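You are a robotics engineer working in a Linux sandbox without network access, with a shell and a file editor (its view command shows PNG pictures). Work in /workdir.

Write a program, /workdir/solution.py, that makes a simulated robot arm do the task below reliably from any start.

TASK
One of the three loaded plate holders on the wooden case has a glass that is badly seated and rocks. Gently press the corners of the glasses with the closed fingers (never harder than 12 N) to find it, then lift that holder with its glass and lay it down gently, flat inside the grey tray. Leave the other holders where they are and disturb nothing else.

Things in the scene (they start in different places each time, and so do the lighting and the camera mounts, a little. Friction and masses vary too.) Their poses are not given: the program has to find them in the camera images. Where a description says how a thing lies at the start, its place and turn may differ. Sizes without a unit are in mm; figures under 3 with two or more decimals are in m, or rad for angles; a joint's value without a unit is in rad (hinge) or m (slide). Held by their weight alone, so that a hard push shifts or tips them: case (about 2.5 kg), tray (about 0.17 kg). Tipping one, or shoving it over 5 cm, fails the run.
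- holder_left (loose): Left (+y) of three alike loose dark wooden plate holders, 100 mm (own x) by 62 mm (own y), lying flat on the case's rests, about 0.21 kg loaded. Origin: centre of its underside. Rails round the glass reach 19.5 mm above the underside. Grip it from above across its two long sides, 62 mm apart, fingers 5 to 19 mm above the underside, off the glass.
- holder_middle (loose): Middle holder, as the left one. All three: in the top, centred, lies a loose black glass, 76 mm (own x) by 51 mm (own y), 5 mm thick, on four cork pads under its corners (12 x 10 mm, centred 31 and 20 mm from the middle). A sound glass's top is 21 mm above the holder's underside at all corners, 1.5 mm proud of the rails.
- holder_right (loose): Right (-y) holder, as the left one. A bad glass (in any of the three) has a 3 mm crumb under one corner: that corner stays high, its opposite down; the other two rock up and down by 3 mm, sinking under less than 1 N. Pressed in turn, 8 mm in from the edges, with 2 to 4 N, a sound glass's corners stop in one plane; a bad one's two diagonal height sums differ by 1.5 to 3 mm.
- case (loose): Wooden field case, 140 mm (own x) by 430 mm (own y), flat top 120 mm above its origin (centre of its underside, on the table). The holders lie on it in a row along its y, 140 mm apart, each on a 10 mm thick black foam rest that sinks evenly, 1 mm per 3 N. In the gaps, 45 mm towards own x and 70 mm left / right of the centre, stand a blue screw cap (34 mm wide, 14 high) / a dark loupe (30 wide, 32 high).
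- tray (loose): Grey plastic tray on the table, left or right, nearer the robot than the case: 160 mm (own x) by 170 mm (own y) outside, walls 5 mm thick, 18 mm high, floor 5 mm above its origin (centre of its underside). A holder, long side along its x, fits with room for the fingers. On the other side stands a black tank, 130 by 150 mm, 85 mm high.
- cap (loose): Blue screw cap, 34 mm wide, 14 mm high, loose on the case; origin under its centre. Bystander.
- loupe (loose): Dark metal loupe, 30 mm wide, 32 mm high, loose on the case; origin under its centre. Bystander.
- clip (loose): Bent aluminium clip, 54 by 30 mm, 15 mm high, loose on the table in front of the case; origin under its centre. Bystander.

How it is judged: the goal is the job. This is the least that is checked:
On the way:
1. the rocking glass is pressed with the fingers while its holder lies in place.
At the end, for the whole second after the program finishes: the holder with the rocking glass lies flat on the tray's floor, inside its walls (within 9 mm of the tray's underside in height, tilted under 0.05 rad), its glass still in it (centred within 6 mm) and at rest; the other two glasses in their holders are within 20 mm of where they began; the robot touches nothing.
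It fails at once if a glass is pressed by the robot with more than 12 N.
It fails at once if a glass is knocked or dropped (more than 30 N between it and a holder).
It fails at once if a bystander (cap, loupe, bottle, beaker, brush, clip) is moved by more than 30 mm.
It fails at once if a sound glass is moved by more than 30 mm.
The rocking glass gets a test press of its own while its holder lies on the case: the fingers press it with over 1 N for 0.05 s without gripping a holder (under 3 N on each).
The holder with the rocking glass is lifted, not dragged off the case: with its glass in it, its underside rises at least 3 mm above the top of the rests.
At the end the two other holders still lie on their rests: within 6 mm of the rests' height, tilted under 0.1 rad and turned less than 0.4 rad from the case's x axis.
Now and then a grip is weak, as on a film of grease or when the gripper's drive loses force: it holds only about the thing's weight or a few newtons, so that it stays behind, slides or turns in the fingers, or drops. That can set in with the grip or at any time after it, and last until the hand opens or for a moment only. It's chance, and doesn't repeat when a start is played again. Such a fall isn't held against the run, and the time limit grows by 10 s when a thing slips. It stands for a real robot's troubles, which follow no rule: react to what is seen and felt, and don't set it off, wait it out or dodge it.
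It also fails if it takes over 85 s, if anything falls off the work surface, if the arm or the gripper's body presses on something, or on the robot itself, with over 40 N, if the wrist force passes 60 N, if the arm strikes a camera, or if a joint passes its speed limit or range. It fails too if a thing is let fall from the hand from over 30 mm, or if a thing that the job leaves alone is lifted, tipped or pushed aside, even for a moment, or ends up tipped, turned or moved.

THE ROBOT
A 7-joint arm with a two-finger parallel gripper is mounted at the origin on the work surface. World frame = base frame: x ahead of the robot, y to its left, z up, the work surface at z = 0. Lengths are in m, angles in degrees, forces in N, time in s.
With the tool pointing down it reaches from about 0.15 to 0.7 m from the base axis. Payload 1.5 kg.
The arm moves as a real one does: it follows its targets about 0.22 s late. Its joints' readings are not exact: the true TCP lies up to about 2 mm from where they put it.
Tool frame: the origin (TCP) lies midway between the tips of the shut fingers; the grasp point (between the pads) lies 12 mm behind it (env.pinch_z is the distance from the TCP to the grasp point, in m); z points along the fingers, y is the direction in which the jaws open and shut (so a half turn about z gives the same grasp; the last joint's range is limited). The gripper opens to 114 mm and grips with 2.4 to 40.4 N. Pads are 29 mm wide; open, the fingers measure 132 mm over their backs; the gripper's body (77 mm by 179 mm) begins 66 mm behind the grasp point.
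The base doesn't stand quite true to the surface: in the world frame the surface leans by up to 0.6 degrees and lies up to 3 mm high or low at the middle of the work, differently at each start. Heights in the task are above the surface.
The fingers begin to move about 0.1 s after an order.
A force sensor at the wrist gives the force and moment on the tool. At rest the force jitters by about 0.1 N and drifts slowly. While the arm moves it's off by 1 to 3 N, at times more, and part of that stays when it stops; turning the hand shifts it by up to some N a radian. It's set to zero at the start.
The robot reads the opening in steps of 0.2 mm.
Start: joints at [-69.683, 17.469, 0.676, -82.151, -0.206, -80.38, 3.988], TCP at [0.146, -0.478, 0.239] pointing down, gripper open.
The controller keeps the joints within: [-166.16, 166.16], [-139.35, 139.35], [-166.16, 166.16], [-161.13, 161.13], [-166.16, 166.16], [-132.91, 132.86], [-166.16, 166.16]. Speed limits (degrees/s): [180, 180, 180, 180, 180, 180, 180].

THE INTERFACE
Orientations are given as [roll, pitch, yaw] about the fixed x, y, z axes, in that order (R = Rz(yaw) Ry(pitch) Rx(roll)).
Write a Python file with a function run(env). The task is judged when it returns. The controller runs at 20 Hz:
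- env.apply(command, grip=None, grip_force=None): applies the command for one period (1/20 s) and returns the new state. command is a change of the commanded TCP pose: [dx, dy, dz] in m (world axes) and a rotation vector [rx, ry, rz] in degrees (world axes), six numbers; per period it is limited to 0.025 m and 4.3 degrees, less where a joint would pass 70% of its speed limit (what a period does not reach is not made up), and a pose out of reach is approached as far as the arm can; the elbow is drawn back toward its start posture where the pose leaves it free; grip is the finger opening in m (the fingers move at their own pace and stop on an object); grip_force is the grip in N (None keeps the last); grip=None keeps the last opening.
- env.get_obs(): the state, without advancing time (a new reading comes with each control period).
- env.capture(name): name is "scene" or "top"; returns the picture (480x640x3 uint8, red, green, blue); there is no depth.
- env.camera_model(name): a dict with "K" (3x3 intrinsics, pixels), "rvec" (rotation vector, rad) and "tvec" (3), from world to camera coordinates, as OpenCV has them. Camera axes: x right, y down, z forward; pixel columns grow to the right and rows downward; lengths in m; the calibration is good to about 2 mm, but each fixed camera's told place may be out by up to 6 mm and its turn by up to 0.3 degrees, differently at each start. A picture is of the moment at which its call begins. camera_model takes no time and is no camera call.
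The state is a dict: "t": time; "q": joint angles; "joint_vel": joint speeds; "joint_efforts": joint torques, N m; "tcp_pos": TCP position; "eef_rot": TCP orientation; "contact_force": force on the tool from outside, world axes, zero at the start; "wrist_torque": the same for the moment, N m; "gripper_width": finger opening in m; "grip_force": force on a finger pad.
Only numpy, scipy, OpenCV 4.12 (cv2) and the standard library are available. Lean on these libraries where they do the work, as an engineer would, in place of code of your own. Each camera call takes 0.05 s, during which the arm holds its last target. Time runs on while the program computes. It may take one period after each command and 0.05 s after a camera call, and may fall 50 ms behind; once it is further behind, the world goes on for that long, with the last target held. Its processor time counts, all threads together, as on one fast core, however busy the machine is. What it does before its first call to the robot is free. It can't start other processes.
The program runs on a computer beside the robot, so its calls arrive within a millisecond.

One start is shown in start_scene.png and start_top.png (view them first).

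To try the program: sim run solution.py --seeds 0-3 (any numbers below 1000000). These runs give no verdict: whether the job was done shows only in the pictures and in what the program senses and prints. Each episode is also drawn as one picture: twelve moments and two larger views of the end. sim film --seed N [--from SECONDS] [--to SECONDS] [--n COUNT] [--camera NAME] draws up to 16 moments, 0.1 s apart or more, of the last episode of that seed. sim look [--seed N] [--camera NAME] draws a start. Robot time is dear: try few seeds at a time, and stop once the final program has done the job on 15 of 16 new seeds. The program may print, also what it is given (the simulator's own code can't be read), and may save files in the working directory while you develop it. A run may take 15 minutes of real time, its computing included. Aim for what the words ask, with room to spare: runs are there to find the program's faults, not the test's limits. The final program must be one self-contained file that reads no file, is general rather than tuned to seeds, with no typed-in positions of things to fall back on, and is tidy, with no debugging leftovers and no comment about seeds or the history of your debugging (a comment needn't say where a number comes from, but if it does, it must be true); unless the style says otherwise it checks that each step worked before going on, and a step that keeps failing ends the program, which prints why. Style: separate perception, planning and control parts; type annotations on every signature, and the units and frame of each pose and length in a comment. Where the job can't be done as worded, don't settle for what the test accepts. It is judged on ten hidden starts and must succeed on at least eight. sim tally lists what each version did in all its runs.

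View /workdir/start_scene.png

View /workdir/start_top.png

```bash
cd /workdir; ls -la; sim --help; sim run --help; sim look --help; sim film --help; nproc; python3 -c "import cv2,scipy,sys;print(cv2.__version__,scipy.__version__,sys.version)"
```

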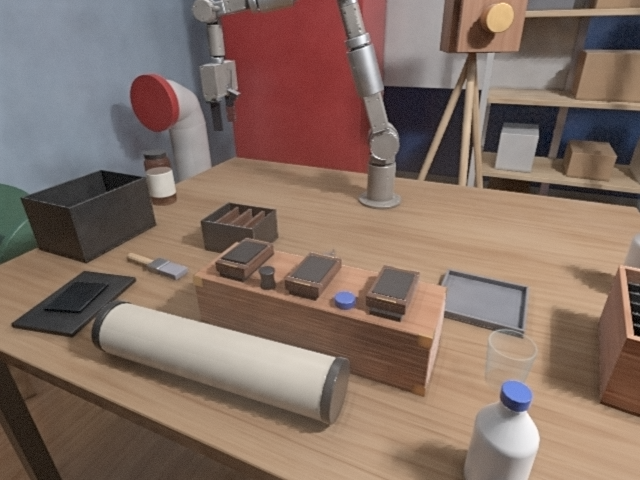

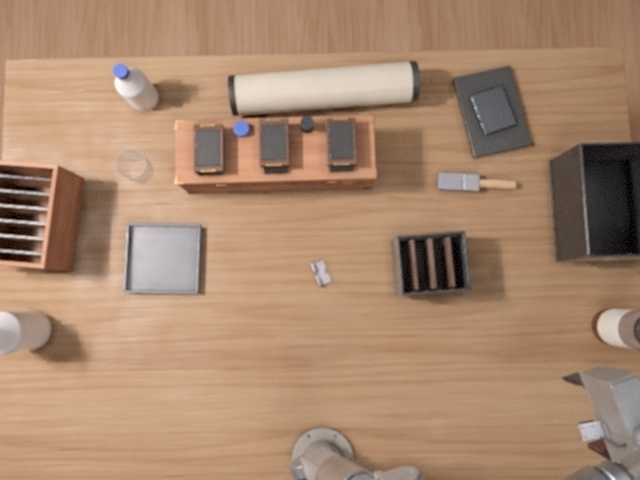

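```text
total 796
drwxr-xr-x  3 agent agent   4096 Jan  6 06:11 .
drwxr-xr-x 23 root  root    4096 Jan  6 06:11 ..
drwxr-xr-x  2 agent agent   4096 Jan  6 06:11 pics
-rw-r--r--  1 agent agent 429962 Jan  1  1970 start_scene.png
-rw-r--r--  1 agent agent 371434 Jan  1  1970 start_top.png
usage: sim [-h] {run,look,film,tally} ...

positional arguments:
  {run,look,film,tally}

options:
  -h, --help            show this help message and exit
usage: sim run [-h] [--seeds SEEDS] [--film] program

positional arguments:
  program

options:
  -h, --help     show this help message and exit
  --seeds SEEDS
  --film
usage: sim look [-h] [--seed SEED] [--camera CAMERA]

options:
  -h, --help       show this help message and exit
  --seed SEED
  --camera CAMERA
usage: sim film [-h] [--seed SEED] [--from START] [--to STOP] [--n N]
                [--camera CAMERA]

options:
  -h, --help       show this help message and exit
  --seed SEED
  --from START
  --to STOP
  --n N
  --camera CAMERA
4
4.12.0 1.16.1 3.13.15 (main, Aug  5 2026, 12:25:43) [GCC 15.3.0]
```

```bash
cd /workdir; mkdir -p data; cat > grab.py <<'E'
import numpy as np, cv2, pickle, time, os
def run(env):
    d={}
    for n in ("top","scene"):
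        d[n]=[env.capture(n) for _ in range(3)]
        d[n+"_m"]=env.camera_model(n)
    print(env.get_obs(), env.pinch_z, d["top_m"], d["scene_m"], [a for a in dir(env) if not a.startswith('_')])
    k=len(os.listdir("/workdir/data"))
    pickle.dump(d,open(f"/workdir/data/{k}_{time.time_ns()}.pkl","wb"))
E
sim run grab.py --seeds 0-1; ls data pics; sim look --seed 2 --camera top; ls pics
```

```text
seed 0: ran (1.6 s)
  peaks (forces smoothed over 0.04 s; joint_speed as a share of its limit): {'wrist_N': 0.03, 'joint_speed': 0.0}
  printed:
    {'t': 0.3, 'q': array([-6.95760855e+01,  1.74682691e+01,  8.32236469e-01, -8.21521509e+01,
           -1.76822836e-02, -8.02156389e+01,  3.90104187e+00]), 'joint_vel': array([-0.01326022, -0.02704231, -0.01554597, -0.00257518, -0.02610265,
            0.03580104,  0.05679151]), 'joint_efforts': array([-5.85094182e-02, -1.97987771e+01, -5.09892168e-01,  1.06109081e+01,
           -3.93857134e-01, -2.51758820e-02, -2.17493218e-03]), 'tcp_pos': array([ 0.14968083, -0.47808689,  0.23834256]), 'eef_rot': array([-1.79756888e+02, -1.49489609e-01, -7.26809644e+01]), 'contact_force': array([-0.1300946 , -0.05562466, -0.00161956]), 'wrist_torque': array([-0.00015337,  0.00075993,  0.01013198]), 'grip_force': 0.0, 'gripper_width': 0.11420000000000001} 0.0115 {'K': array([[530.11720217,   0.        , 317.09323541],
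           [  0.        , 530.11720217, 235.99509372],
           [  0.        ,   0.        ,   1.        ]]), 'rvec': array([ 2.14235188, -2.15863642,  0.14106879]), 'tvec': array([0.00277851, 0.52075518, 1.17536023])} {'K': array([[413.21062525,   0.        , 319.10276093],
           [  0.        , 413.21062525, 234.36798859],
           [  0.        ,   0.        ,   1.        ]]), 'rvec': array([ 1.23716728,  1.96157115, -1.13638473]), 'tvec': array([ 0.19751559, -0.13802035,  1.35158214])} ['Unreachable', 'apply', 'camera_model', 'capture', 'get_obs', 'pinch_z']
seed 1: ran (1.6 s)
  peaks (forces smoothed over 0.04 s; joint_speed as a share of its limit): {'wrist_N': 0.36, 'joint_speed': 0.01}
  printed:
    {'t': 0.3, 'q': array([-6.97865490e+01,  1.74747428e+01,  8.35779125e-01, -8.24348117e+01,
            6.43127585e-02, -8.03289812e+01,  3.96470619e+00]), 'joint_vel': array([-0.45487495,  0.01521472,  0.06206278, -0.06140613,  0.71783289,
            0.29550011,  0.23435267]), 'joint_efforts': array([  0.12027607, -20.12831667,  -0.49218733,   8.27882592,
            -0.42911476,  -0.27365599,   0.03121544]), 'tcp_pos': array([ 0.14747609, -0.47610909,  0.23643172]), 'eef_rot': array([-179.70280731,    0.25800657,  -72.96378989]), 'contact_force': array([-0.19360597,  0.18096901, -0.00073178]), 'wrist_torque': array([ 0.00135814,  0.00250476, -0.00581781]), 'grip_force': 0.0, 'gripper_width': 0.11420000000000001} 0.0115 {'K': array([[530.11720217,   0.        , 317.09323541],
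           [  0.        , 530.11720217, 235.99509372],
           [  0.        ,   0.        ,   1.        ]]), 'rvec': array([ 2.12969936, -2.17373826,  0.14409907]), 'tvec': array([0.02276315, 0.5148859 , 1.19657784])} {'K': array([[413.21062525,   0.        , 319.10276093],
           [  0.        , 413.21062525, 234.36798859],
           [  0.        ,   0.        ,   1.        ]]), 'rvec': array([ 1.25134651,  1.90153118, -1.15160445]), 'tvec': array([ 0.17559832, -0.13362684,  1.3383541 ])} ['Unreachable', 'apply', 'camera_model', 'capture', 'get_obs', 'pinch_z']
2 run
data:
0_1799215923021193698.pkl
1_1799215923024664769.pkl

pics:
picture: /workdir/pics/look_1.png
look_1.png
```

```bash
cd /workdir; sim run grab.py --seeds 2-11 | grep -c ran; ls data; cat > view.py <<'E'
import numpy as np, cv2, pickle, glob
fs=sorted(glob.glob("data/*.pkl"),key=lambda f:int(f.split('_')[1][:-4]))
D=[pickle.load(open(f,'rb')) for f in fs]
if __name__=="__main__":
  for n in("top","scene"):
    ims=[d[n][0][:,:,::-1] for d in D]
    cv2.imwrite(f"all_{n}.png",np.vstack([np.hstack(ims[i:i+3]) for i in range(0,12,3)]))
  for d in D:
    for n in("top","scene"):
        m=d[n+"_m"];R=cv2.Rodrigues(m['rvec'])[0];print(n,(-R.T@m['tvec']).round(3),end=' ')
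    print(np.std(d['top'][0].astype(float)-d['top'][1]))
E
python3 view.py
```

View /workdir/all_top.png

View /workdir/all_scene.png

```text
10
0_1799215923021193698.pkl
10_1799215957795288069.pkl
11_1799215960770480111.pkl
1_1799215923024664769.pkl
2_1799215944809099602.pkl
3_1799215946525485200.pkl
4_1799215946533357077.pkl
5_1799215946962416623.pkl
6_1799215951584545155.pkl
7_1799215954044729804.pkl
8_1799215954857921862.pkl
9_1799215955970121262.pkl
top [0.351 0.013 1.255] scene [1.222 0.322 0.492] 2.6033190912043547
top [ 0.359 -0.004  1.234] scene [1.215 0.343 0.539] 2.5732150817027697
top [0.349 0.021 1.26 ] scene [1.233 0.349 0.523] 2.715499738626476
top [0.353 0.01  1.255] scene [1.228 0.335 0.528] 2.6191783842948784
top [0.35  0.003 1.259] scene [1.233 0.362 0.52 ] 2.5663312825884583
top [0.352 0.013 1.243] scene [1.222 0.328 0.524] 2.767470200602072
top [ 0.388 -0.004  1.249] scene [1.221 0.337 0.526] 2.813429372091157
top [0.376 0.022 1.25 ] scene [1.249 0.344 0.493] 2.6242170728076397
top [ 0.334 -0.006  1.237] scene [1.205 0.326 0.504] 2.5925944913150505
top [0.36  0.017 1.258] scene [1.226 0.354 0.501] 2.7000600804975474
top [0.387 0.    1.264] scene [1.222 0.349 0.517] 2.659623784699619
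top [0.343 0.009 1.26 ] scene [1.208 0.364 0.519] 3.3128511872480577
```

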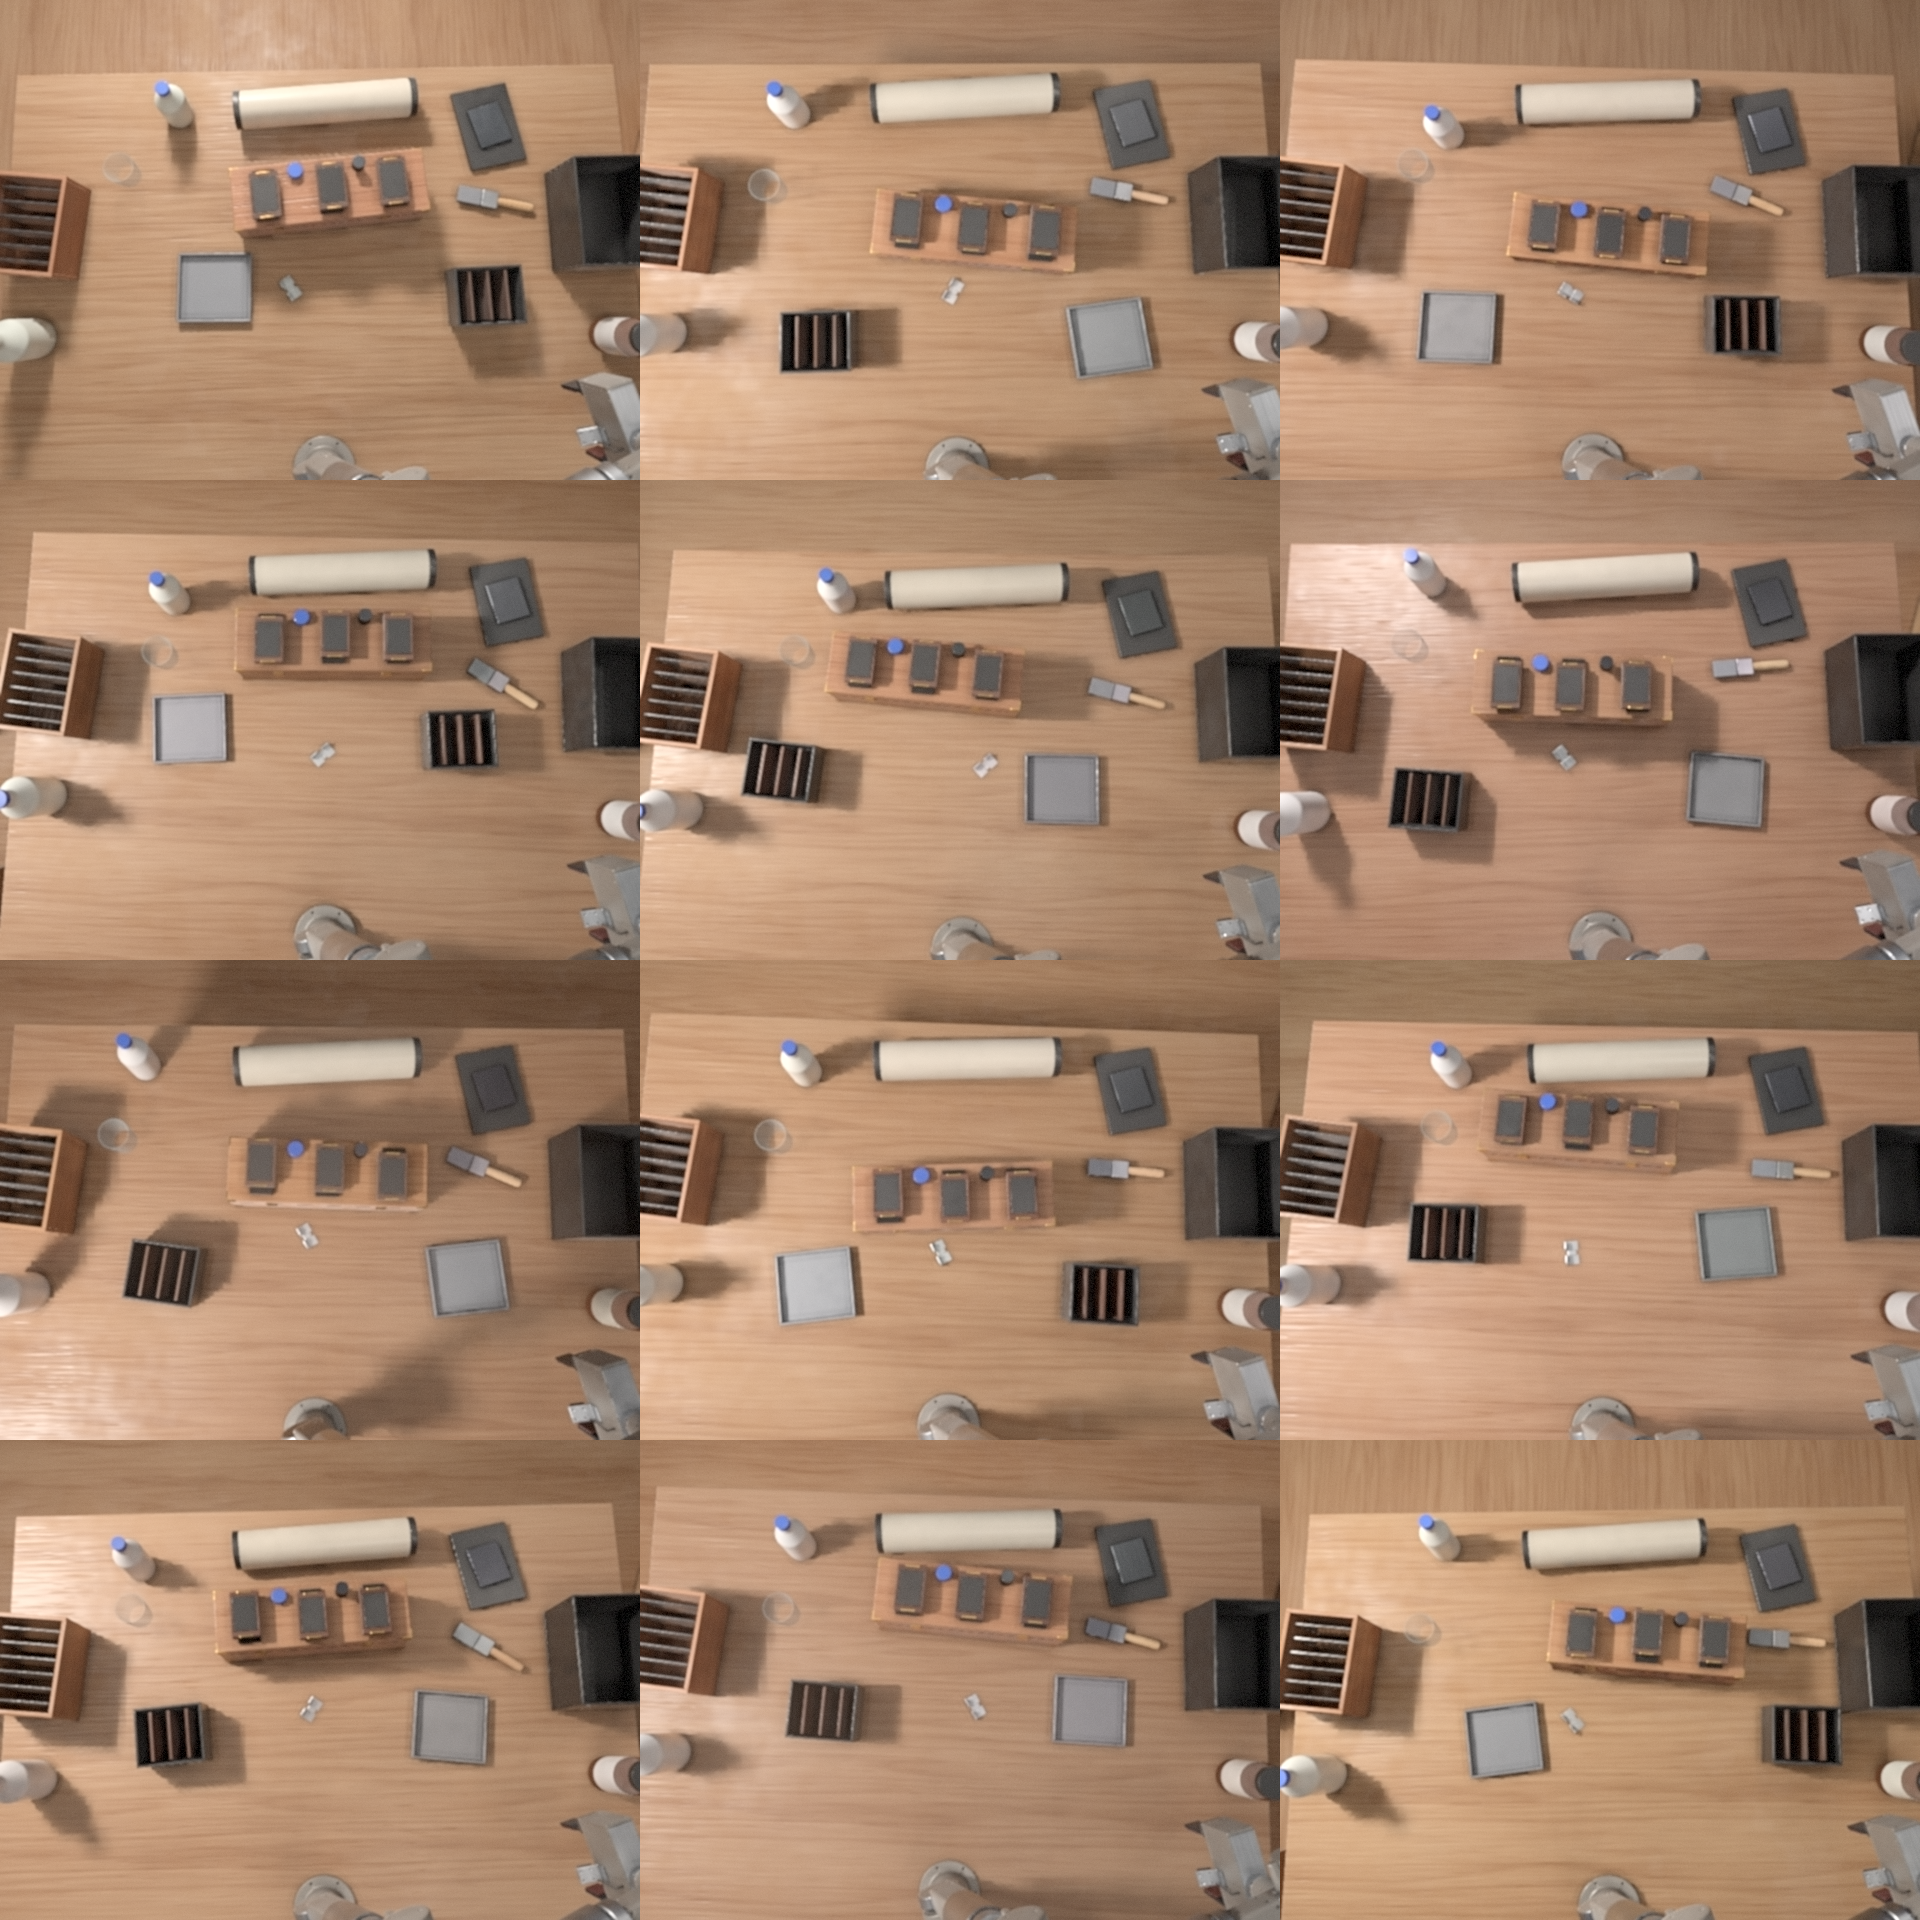

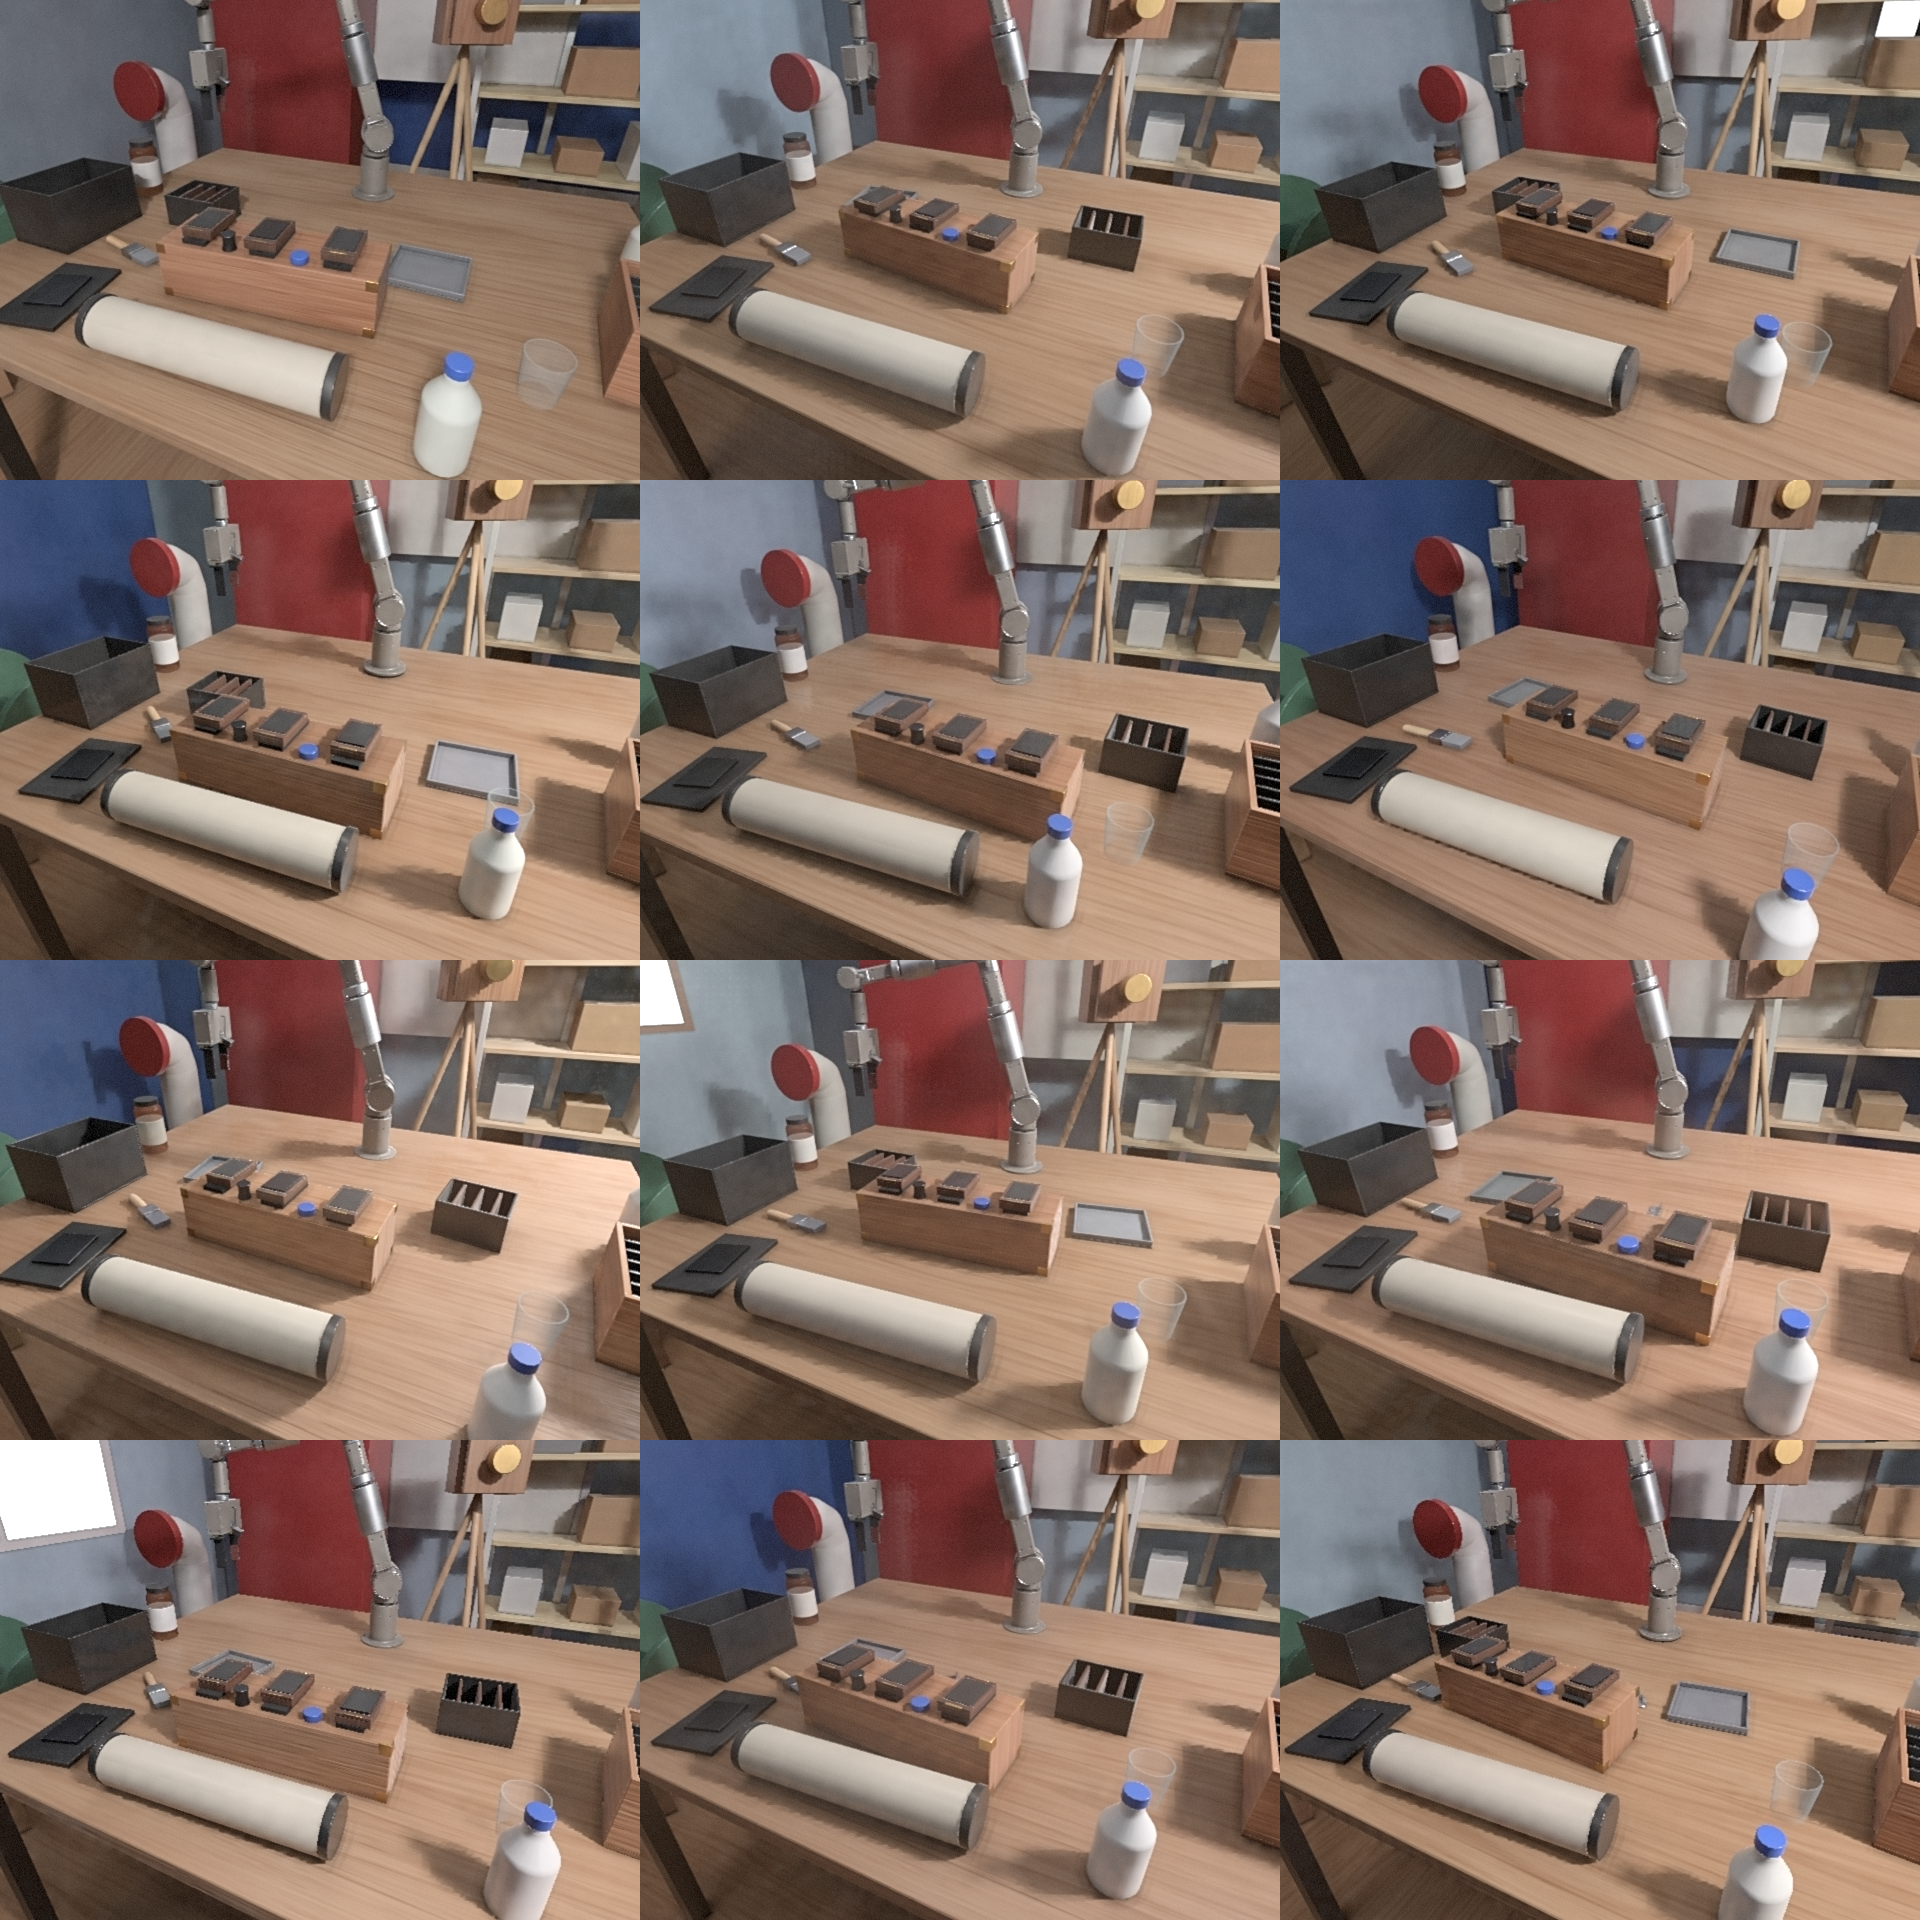

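```bash
cd /workdir; cat > rect.py <<'E'
from view import *
def rect(img,m,z,x0,x1,y0,y1,res):
    R=cv2.Rodrigues(m['rvec'])[0]
    A=np.array([[0,-res,x1],[-res,0,y1],[0,0,z],[0,0,1]])
    H=m['K']@np.c_[R,m['tvec']]@A
    return cv2.warpPerspective(img,H,(int((y1-y0)/res),int((x1-x0)/res)),flags=cv2.INTER_CUBIC|cv2.WARP_INVERSE_MAP)
if __name__=="__main__":
  rows=[]
  for d in D[:6]:
    rows.append(np.hstack([rect(np.mean(d[n],0).astype(np.uint8),d[n+'_m'],.151,.42,.68,-.27,.27,.00055)[:,:,::-1] for n in("top","scene")]))
  cv2.imwrite("r.png",np.vstack(rows[:4]))
E
python3 rect.py
```

View /workdir/r.png

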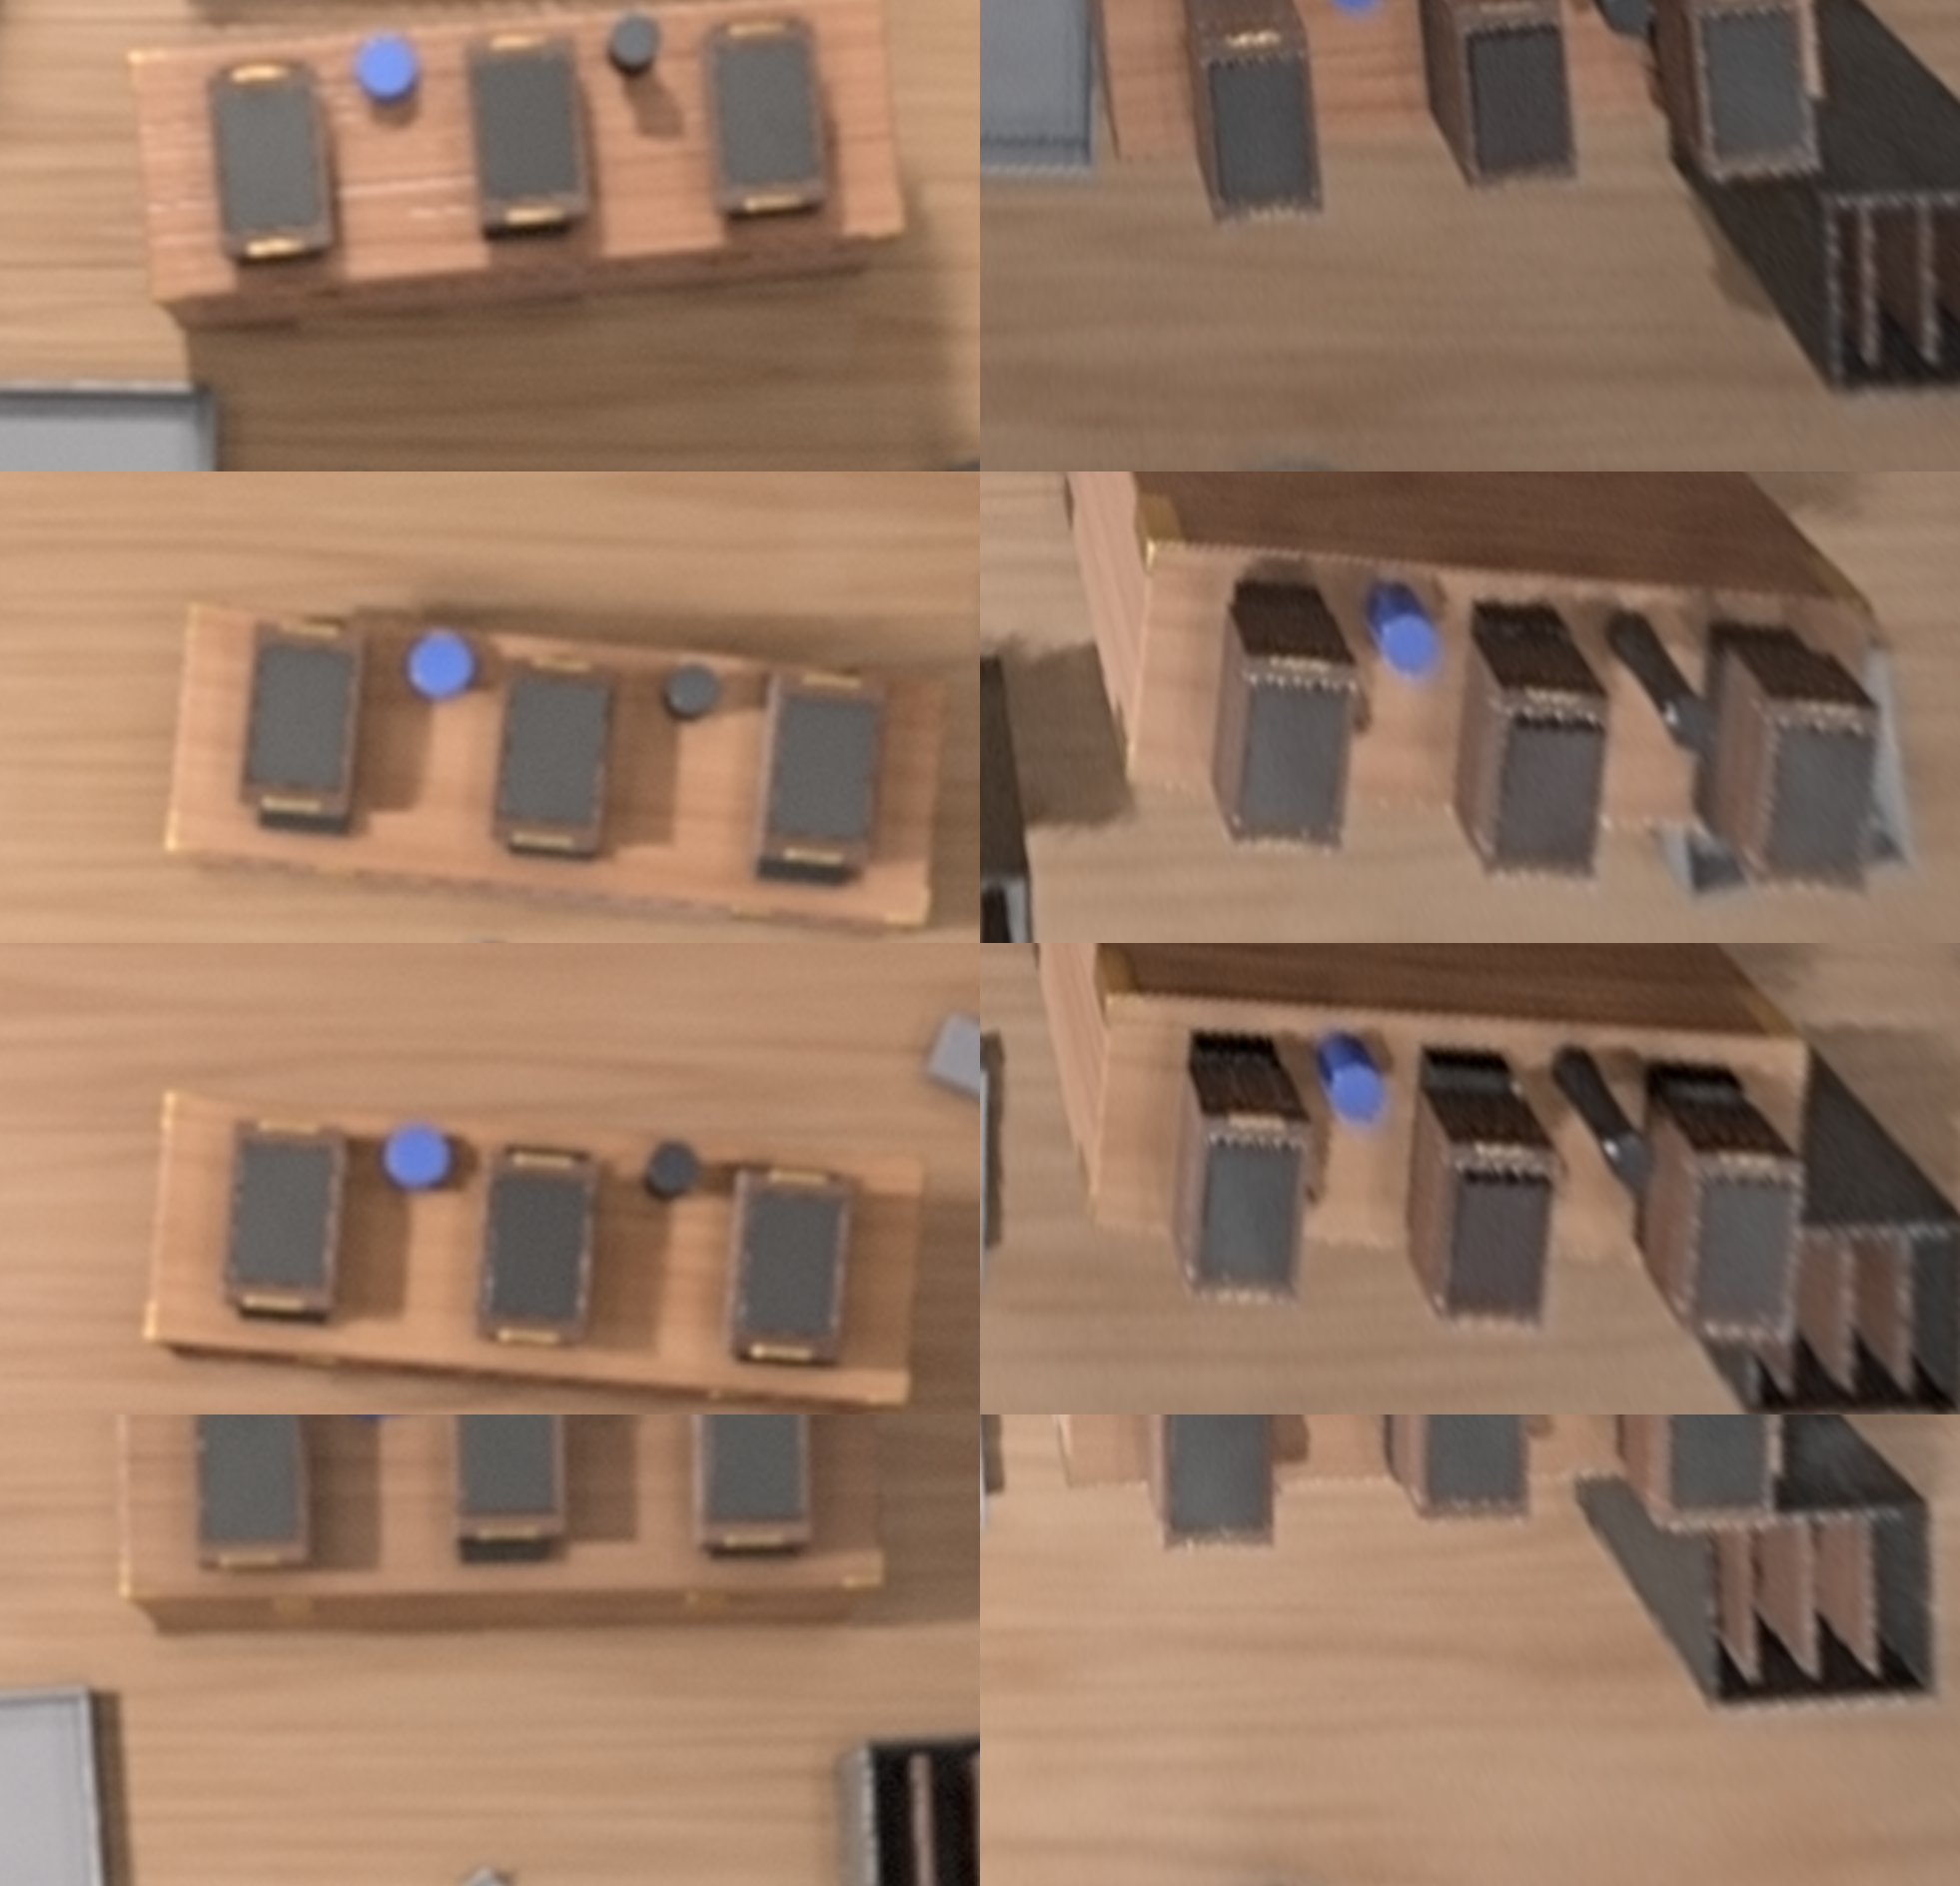

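```bash
cd /workdir; cat > per.py <<'E'
from view import *
import time
from scipy import optimize
def plane_view(img,m,z,c,yaw,size,res):
    R=cv2.Rodrigues(m['rvec'])[0]; co,si=np.cos(yaw),np.sin(yaw)
    n=(np.array(size)/res).round().astype(int)+1
    B=np.array([[co,-si],[si,co]]); o=np.array(c)-B@((n-1)/2*res)
    A=np.array([[*B[0]*res,o[0]],[*B[1]*res,o[1]],[0,0,z],[0,0,1]])
    return cv2.warpPerspective(img,m['K']@np.c_[R,m['tvec']]@A,tuple(map(int,n)),flags=cv2.INTER_LINEAR|cv2.WARP_INVERSE_MAP)
if __name__=="__main__":
  out=[];tr=[]
  for d in D:
    im=np.mean(d['top'],0).astype(np.float32)
    v=plane_view(im,d['top_m'],.151,(.6,0),0,(.35,.6),.001)
    g=cv2.GaussianBlur(v,(0,0),1.5)
    mk=(((g[...,0]-g[...,2])/g.sum(2)<.06)&(g.mean(2)<130)&(g.mean(2)>55)).astype(np.uint8)
    mk=cv2.morphologyEx(mk,cv2.MORPH_OPEN,np.ones((15,15)))
    for c in cv2.findContours(mk,0,1)[0]:
        (u,w),(a,b),t=cv2.minAreaRect(c)
        if a<b:a,b,t=b,a,t-90
        if 65<a<85 and 40<b<60:
            p=(.6-.175+u/1e3,-.3+w/1e3);print(np.round(p,3),round(a),round(b),round(t,1),end='|')
            out.append(plane_view(im,d['top_m'],.151,p,np.radians(t),(.13,.09),.0005))
    print()
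  M=np.mean(out,0);M=(M+M[::-1]+M[:,::-1]+M[::-1,::-1])/4
  print(M[90,130::4].round()); print(M[90::4,130].round());print(M[90::4,130+88].round())
  out=out[:35]+[M];out+=[M]*(36-len(out))
  cv2.imwrite("r.png",np.vstack([np.hstack(out[i:i+6]) for i in range(0,36,6)])[:,:,::-1])
E
python3 per.py
```

View /workdir/r.png

```text
[0.592 0.122] 72 48 4.4|[ 0.61 -0.02] 71 47 4.8|[ 0.617 -0.151] 72 47 5.7|
[0.545 0.104] 71 46 -5.2|[ 0.526 -0.035] 72 47 -5.7|[ 0.517 -0.183] 70 47 -5.7|
[0.531 0.115] 70 46 -3.9|[ 0.512 -0.025] 70 47 -5.2|[ 0.503 -0.165] 70 46 -4.2|
[0.649 0.133] 70 46 0.0|[ 0.664 -0.01 ] 68 44 0.0|[ 0.66  -0.144] 68 47 0.0|
[0.629 0.231] 70 45 -4.9|[0.622 0.093] 68 45 -3.9|[ 0.601 -0.043] 68 45 -4.8|
[0.566 0.191] 73 48 -2.0|[0.559 0.058] 71 47 -2.5|[ 0.56  -0.081] 70 48 0.0|
[ 0.572 -0.027] 66 41 0.0|
[0.506 0.138] 69 45 3.3|[ 0.498 -0.002] 67 45 0.0|[ 0.508 -0.144] 70 47 0.0|
[0.664 0.212] 69 46 0.0|[0.666 0.067] 71 47 -2.3|[ 0.646 -0.072] 69 46 -0.0|
[0.652 0.16 ] 68 44 1.9|[0.646 0.015] 66 43 0.0|[ 0.653 -0.121] 66 44 0.0|
[0.673 0.104] 68 43 -3.2|[ 0.661 -0.027] 69 45 -3.5|[ 0.654 -0.168] 71 47 -3.9|
[0.592 0.055] 70 46 -4.8|[ 0.595 -0.088] 69 46 -6.1|[ 0.576 -0.23 ] 68 45 -4.1|
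[[ 97.  93.  91.]
 [ 97.  93.  91.]
 [ 96.  93.  91.]
 [ 97.  93.  91.]
 [ 97.  93.  91.]
 [ 97.  93.  91.]
 [ 97.  93.  91.]
 [ 97.  94.  91.]
 [ 97.  94.  91.]
 [ 97.  94.  91.]
 [ 97.  94.  91.]
 [ 97.  93.  91.]
 [ 97.  93.  91.]
 [ 97.  93.  91.]
 [ 97.  93.  90.]
 [ 97.  93.  90.]
 [ 98.  92.  88.]
 [ 99.  90.  85.]
 [102.  89.  82.]
 [108.  91.  82.]
 [118.  96.  83.]
 [129. 102.  85.]
 [141. 112.  89.]
 [157. 126.  99.]
 [166. 134. 105.]
 [157. 126.  98.]
 [136. 106.  79.]
 [121.  92.  67.]
 [122.  92.  69.]
 [131. 100.  78.]
 [140. 108.  85.]
 [148. 113.  90.]
 [154. 118.  94.]]
[[ 97.  93.  91.]
 [ 97.  93.  91.]
 [ 97.  93.  91.]
 [ 97.  93.  91.]
 [ 97.  94.  91.]
 [ 97.  94.  91.]
 [ 97.  93.  91.]
 [ 97.  93.  91.]
 [ 97.  93.  90.]
 [ 97.  92.  89.]
 [ 98.  92.  88.]
 [101.  91.  86.]
 [106.  93.  86.]
 [115.  96.  87.]
 [124. 101.  89.]
 [131. 104.  89.]
 [135. 104.  86.]
 [139. 104.  84.]
 [142. 106.  84.]
 [146. 109.  85.]
 [149. 110.  86.]
 [152. 113.  87.]
 [155. 115.  89.]]
[[141. 112.  89.]
 [141. 112.  90.]
 [141. 112.  89.]
 [141. 112.  89.]
 [141. 112.  90.]
 [142. 112.  91.]
 [142. 113.  92.]
 [141. 112.  92.]
 [138. 109.  91.]
 [135. 106.  90.]
 [134. 105.  89.]
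 [134. 104.  90.]
 [134. 104.  90.]
 [136. 105.  89.]
 [138. 105.  89.]
 [140. 107.  88.]
 [143. 108.  88.]
 [145. 109.  87.]
 [148. 110.  87.]
 [151. 113.  88.]
 [153. 114.  89.]
 [155. 115.  90.]
 [156. 116.  91.]]
[ WARN:0@2.810] global loadsave.cpp:1063 imwrite_ Unsupported depth image for selected encoder is fallbacked to CV_8U.
```

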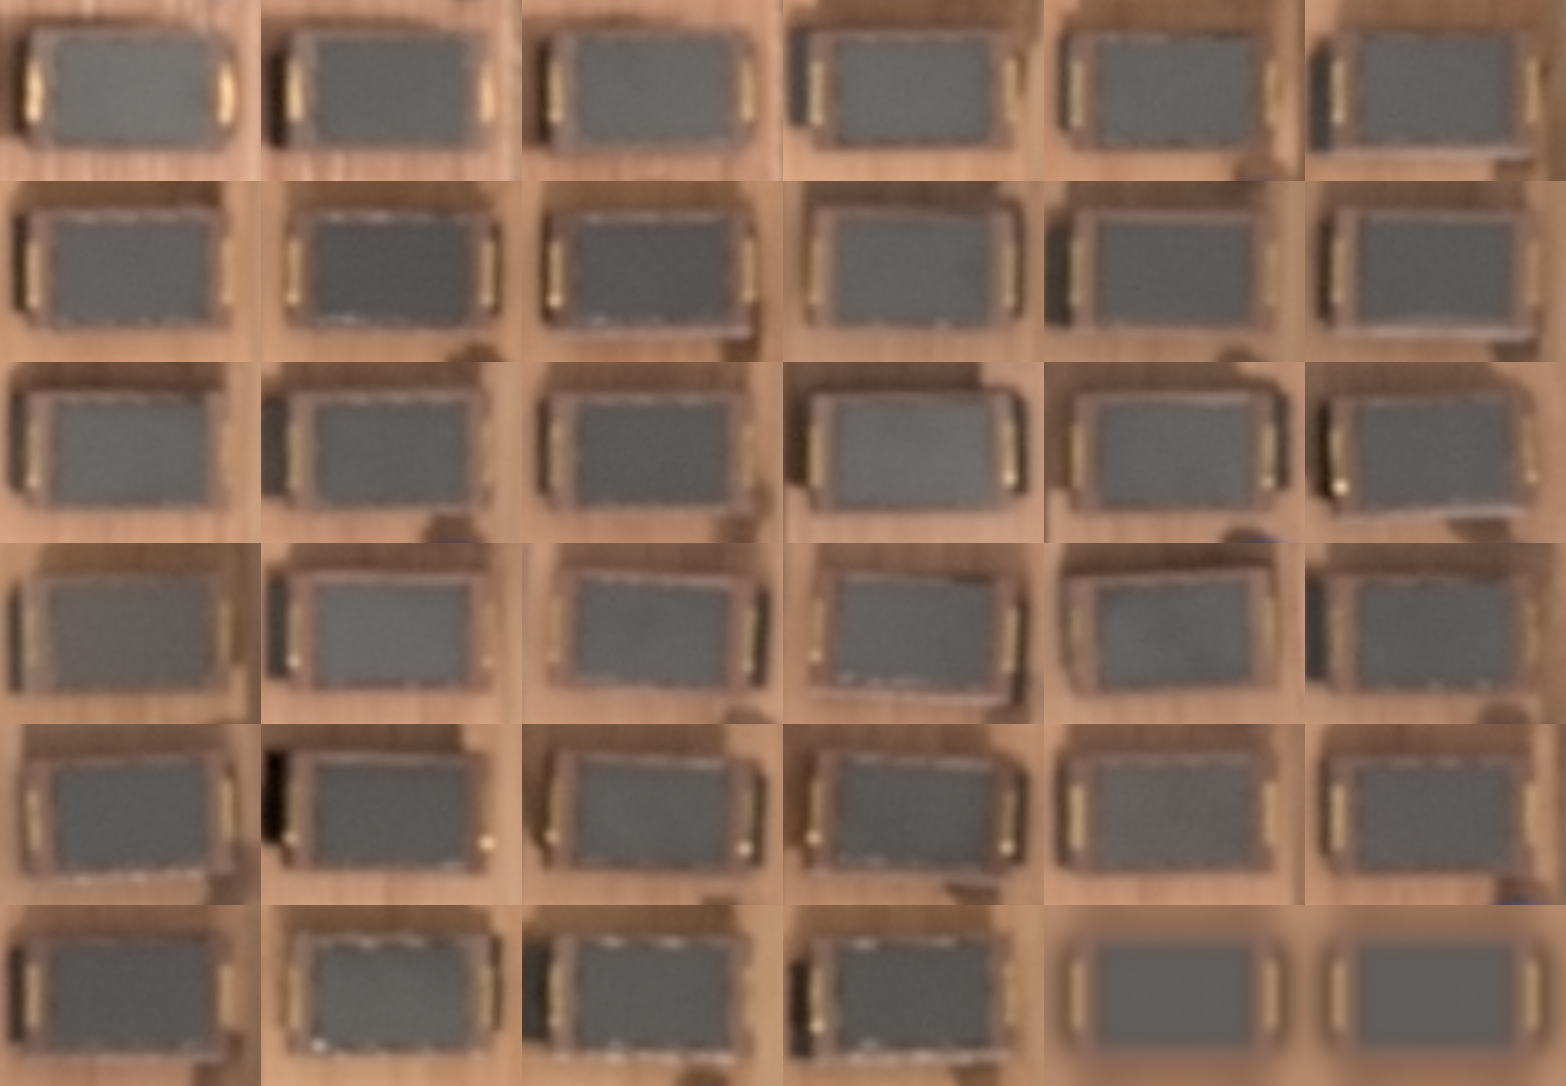

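```bash
cd /workdir; mkdir -p log; cat > exp1.py <<'E'
import numpy as np, cv2, pickle
from scipy.spatial.transform import Rotation as Ro
def run(env):
    L=[];P={}
    o=env.get_obs(); cp=o['tcp_pos'].copy(); cr=Ro.from_euler('xyz',o['eef_rot'],degrees=True)
    def step(p,r,**k):
        nonlocal cp,cr
        o=env.apply(np.r_[p-cp,(r*cr.inv()).as_rotvec(degrees=True)],**k); cp=p.copy();cr=r
        L.append(dict(o,cp=cp.copy())); return o
    def move(p,r,T,w=8,**k):
        p=np.array(p);p0=cp.copy();r0=cr;rv=(r*r0.inv()).as_rotvec();n=int(T*20)
        for i in range(1,n+1):
            s=i/n;s=s**3*(10-15*s+6*s*s);step(p0+s*(p-p0),Ro.from_rotvec(rv*s)*r0,**k)
        for i in range(w):o=step(p,r)
        if w:print(round(o['t'],2),'err',((o['tcp_pos']-p)*1e3).round(2),o['eef_rot'].round(1),o['q'].round(0),o['contact_force'].round(2))
    def snap(k): P[k]=(env.capture('top'),env.capture('scene'),env.get_obs())
    E=lambda y=0,p=0:Ro.from_euler('xyz',[180,p,y],degrees=True)
    snap('start')
    move([.4,-.25,.26],E(-30),1.5,0,grip=0)
    move([.56,-.02,.20],E(0,-40),1.5);snap('tilt')
    move([.56,-.02,.20],E(0,-55),1);snap('tilt2')
    move([.61,-.02,.175],E(0),1.5);snap('down')
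    for dx,dy in((.03,.0175),(.03,-.0175),(-.03,-.0175),(-.03,.0175)):
        a=np.radians(4.8);x=.61+dx*np.cos(a)-dy*np.sin(a);y=-.02+dx*np.sin(a)+dy*np.cos(a)
        move([x,y,.162],E(4.8),.6)
        f0=np.mean([l['contact_force'][2] for l in L[-3:]])
        for i in range(100):
            o=step(cp-[0,0,.00025],cr)
            if o['contact_force'][2]-f0>3:break
        for i in range(10):step(cp,cr)
        snap(str((dx,dy)))
        move([x,y,.162],E(4.8),.4,0)
    move([.6,0,.22],E(0),.8);move([.6,0,.22],E(90),2);snap('side');move([.6,0,.22],E(0),2,grip=.09);snap('open')
    move([.72,.22,.2],E(0),2);snap('far')
    pickle.dump((L,P,env.camera_model('top'),env.camera_model('scene')),open('/workdir/log/exp1.pkl','wb'))
E
python3 - <<'E'
import sys;sys.path.insert(0,'/workdir')
from view import D
print(D[0]['top_m']['tvec'])
E
sim run exp1.py --seeds 0; ls pics
```

```text
[0.02276315 0.5148859  1.19657784]
seed 0: ran (40.03 s, 0.08 s of it while the program computed)
  peaks (forces smoothed over 0.04 s; joint_speed as a share of its limit): {'wrist_N': 5.62, 'joint_speed': 0.62}
  printed:
    3.5 err [-3.9  -0.64  0.48] [180.  -39.7  -0.5] [ -11.    3.   14. -120.   -8.  -18.   10.] [-1.87 -0.86 -1.41]
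    5.0 err [-2.7  -1.93 -2.18] [-179.6  -51.7   -1.1] [  32.    9.  -32. -126.  -20.    6.   25.] [-1.45 -1.38 -1.51]
    7.0 err [-2.77 -1.2  -1.28] [179.6   2.4  -0.6] [ -3.  34.   8. -66.  -5. -82.   5.] [-2.68 -0.76  0.17]
    8.1 err [-3.49  0.25 -1.46] [179.6   2.7   4.3] [ -1.  39.   9. -61.  -6. -83.   2.] [-2.45 -0.95  0.31]
    15.1 err [-3.31 -0.69 -0.77] [179.6   2.6   4.1] [ -3.  40.   6. -59.  -4. -84.  -2.] [-2.74 -0.93  0.51]
    22.1 err [-2.23 -1.31 -1.41] [179.6   2.6   4.1] [ -3.  32.   3. -73.  -2. -78.  -3.] [-2.57 -1.43  0.54]
    26.6 err [-3.13 -1.03 -1.55] [179.6   2.6   4.2] [  1.  31.   4. -74.  -2. -78.   0.] [-2.88 -1.42  0.23]
    31.15 err [-3.66 -1.07 -1.71] [179.6   2.6  -0.6] [  1.  33.   4. -62.  -2. -88.   5.] [-2.57 -1.14  0.13]
    33.55 err [-3.3  -1.64 -2.14] [179.6   2.7  89.2] [ -4.  29.  14. -68. -10. -83. -80.] [-1.59 -4.22  0.11]
    36.05 err [-2.85 -0.98 -0.75] [179.6   2.5  -0.7] [  4.  34.  -2. -61.   1. -88.   3.] [-2.44 -1.1   0.53]
    38.55 err [-11.89 -11.77 -13.06] [179.5   3.3  -1.1] [  11.   62.   59.  -12.  -54. -115.   24.] [-3.26 -1.11  0.32]
seed 0 drawn, picture: /workdir/pics/film_13_0.png
1 run
film_13_0.png
look_1.png
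```

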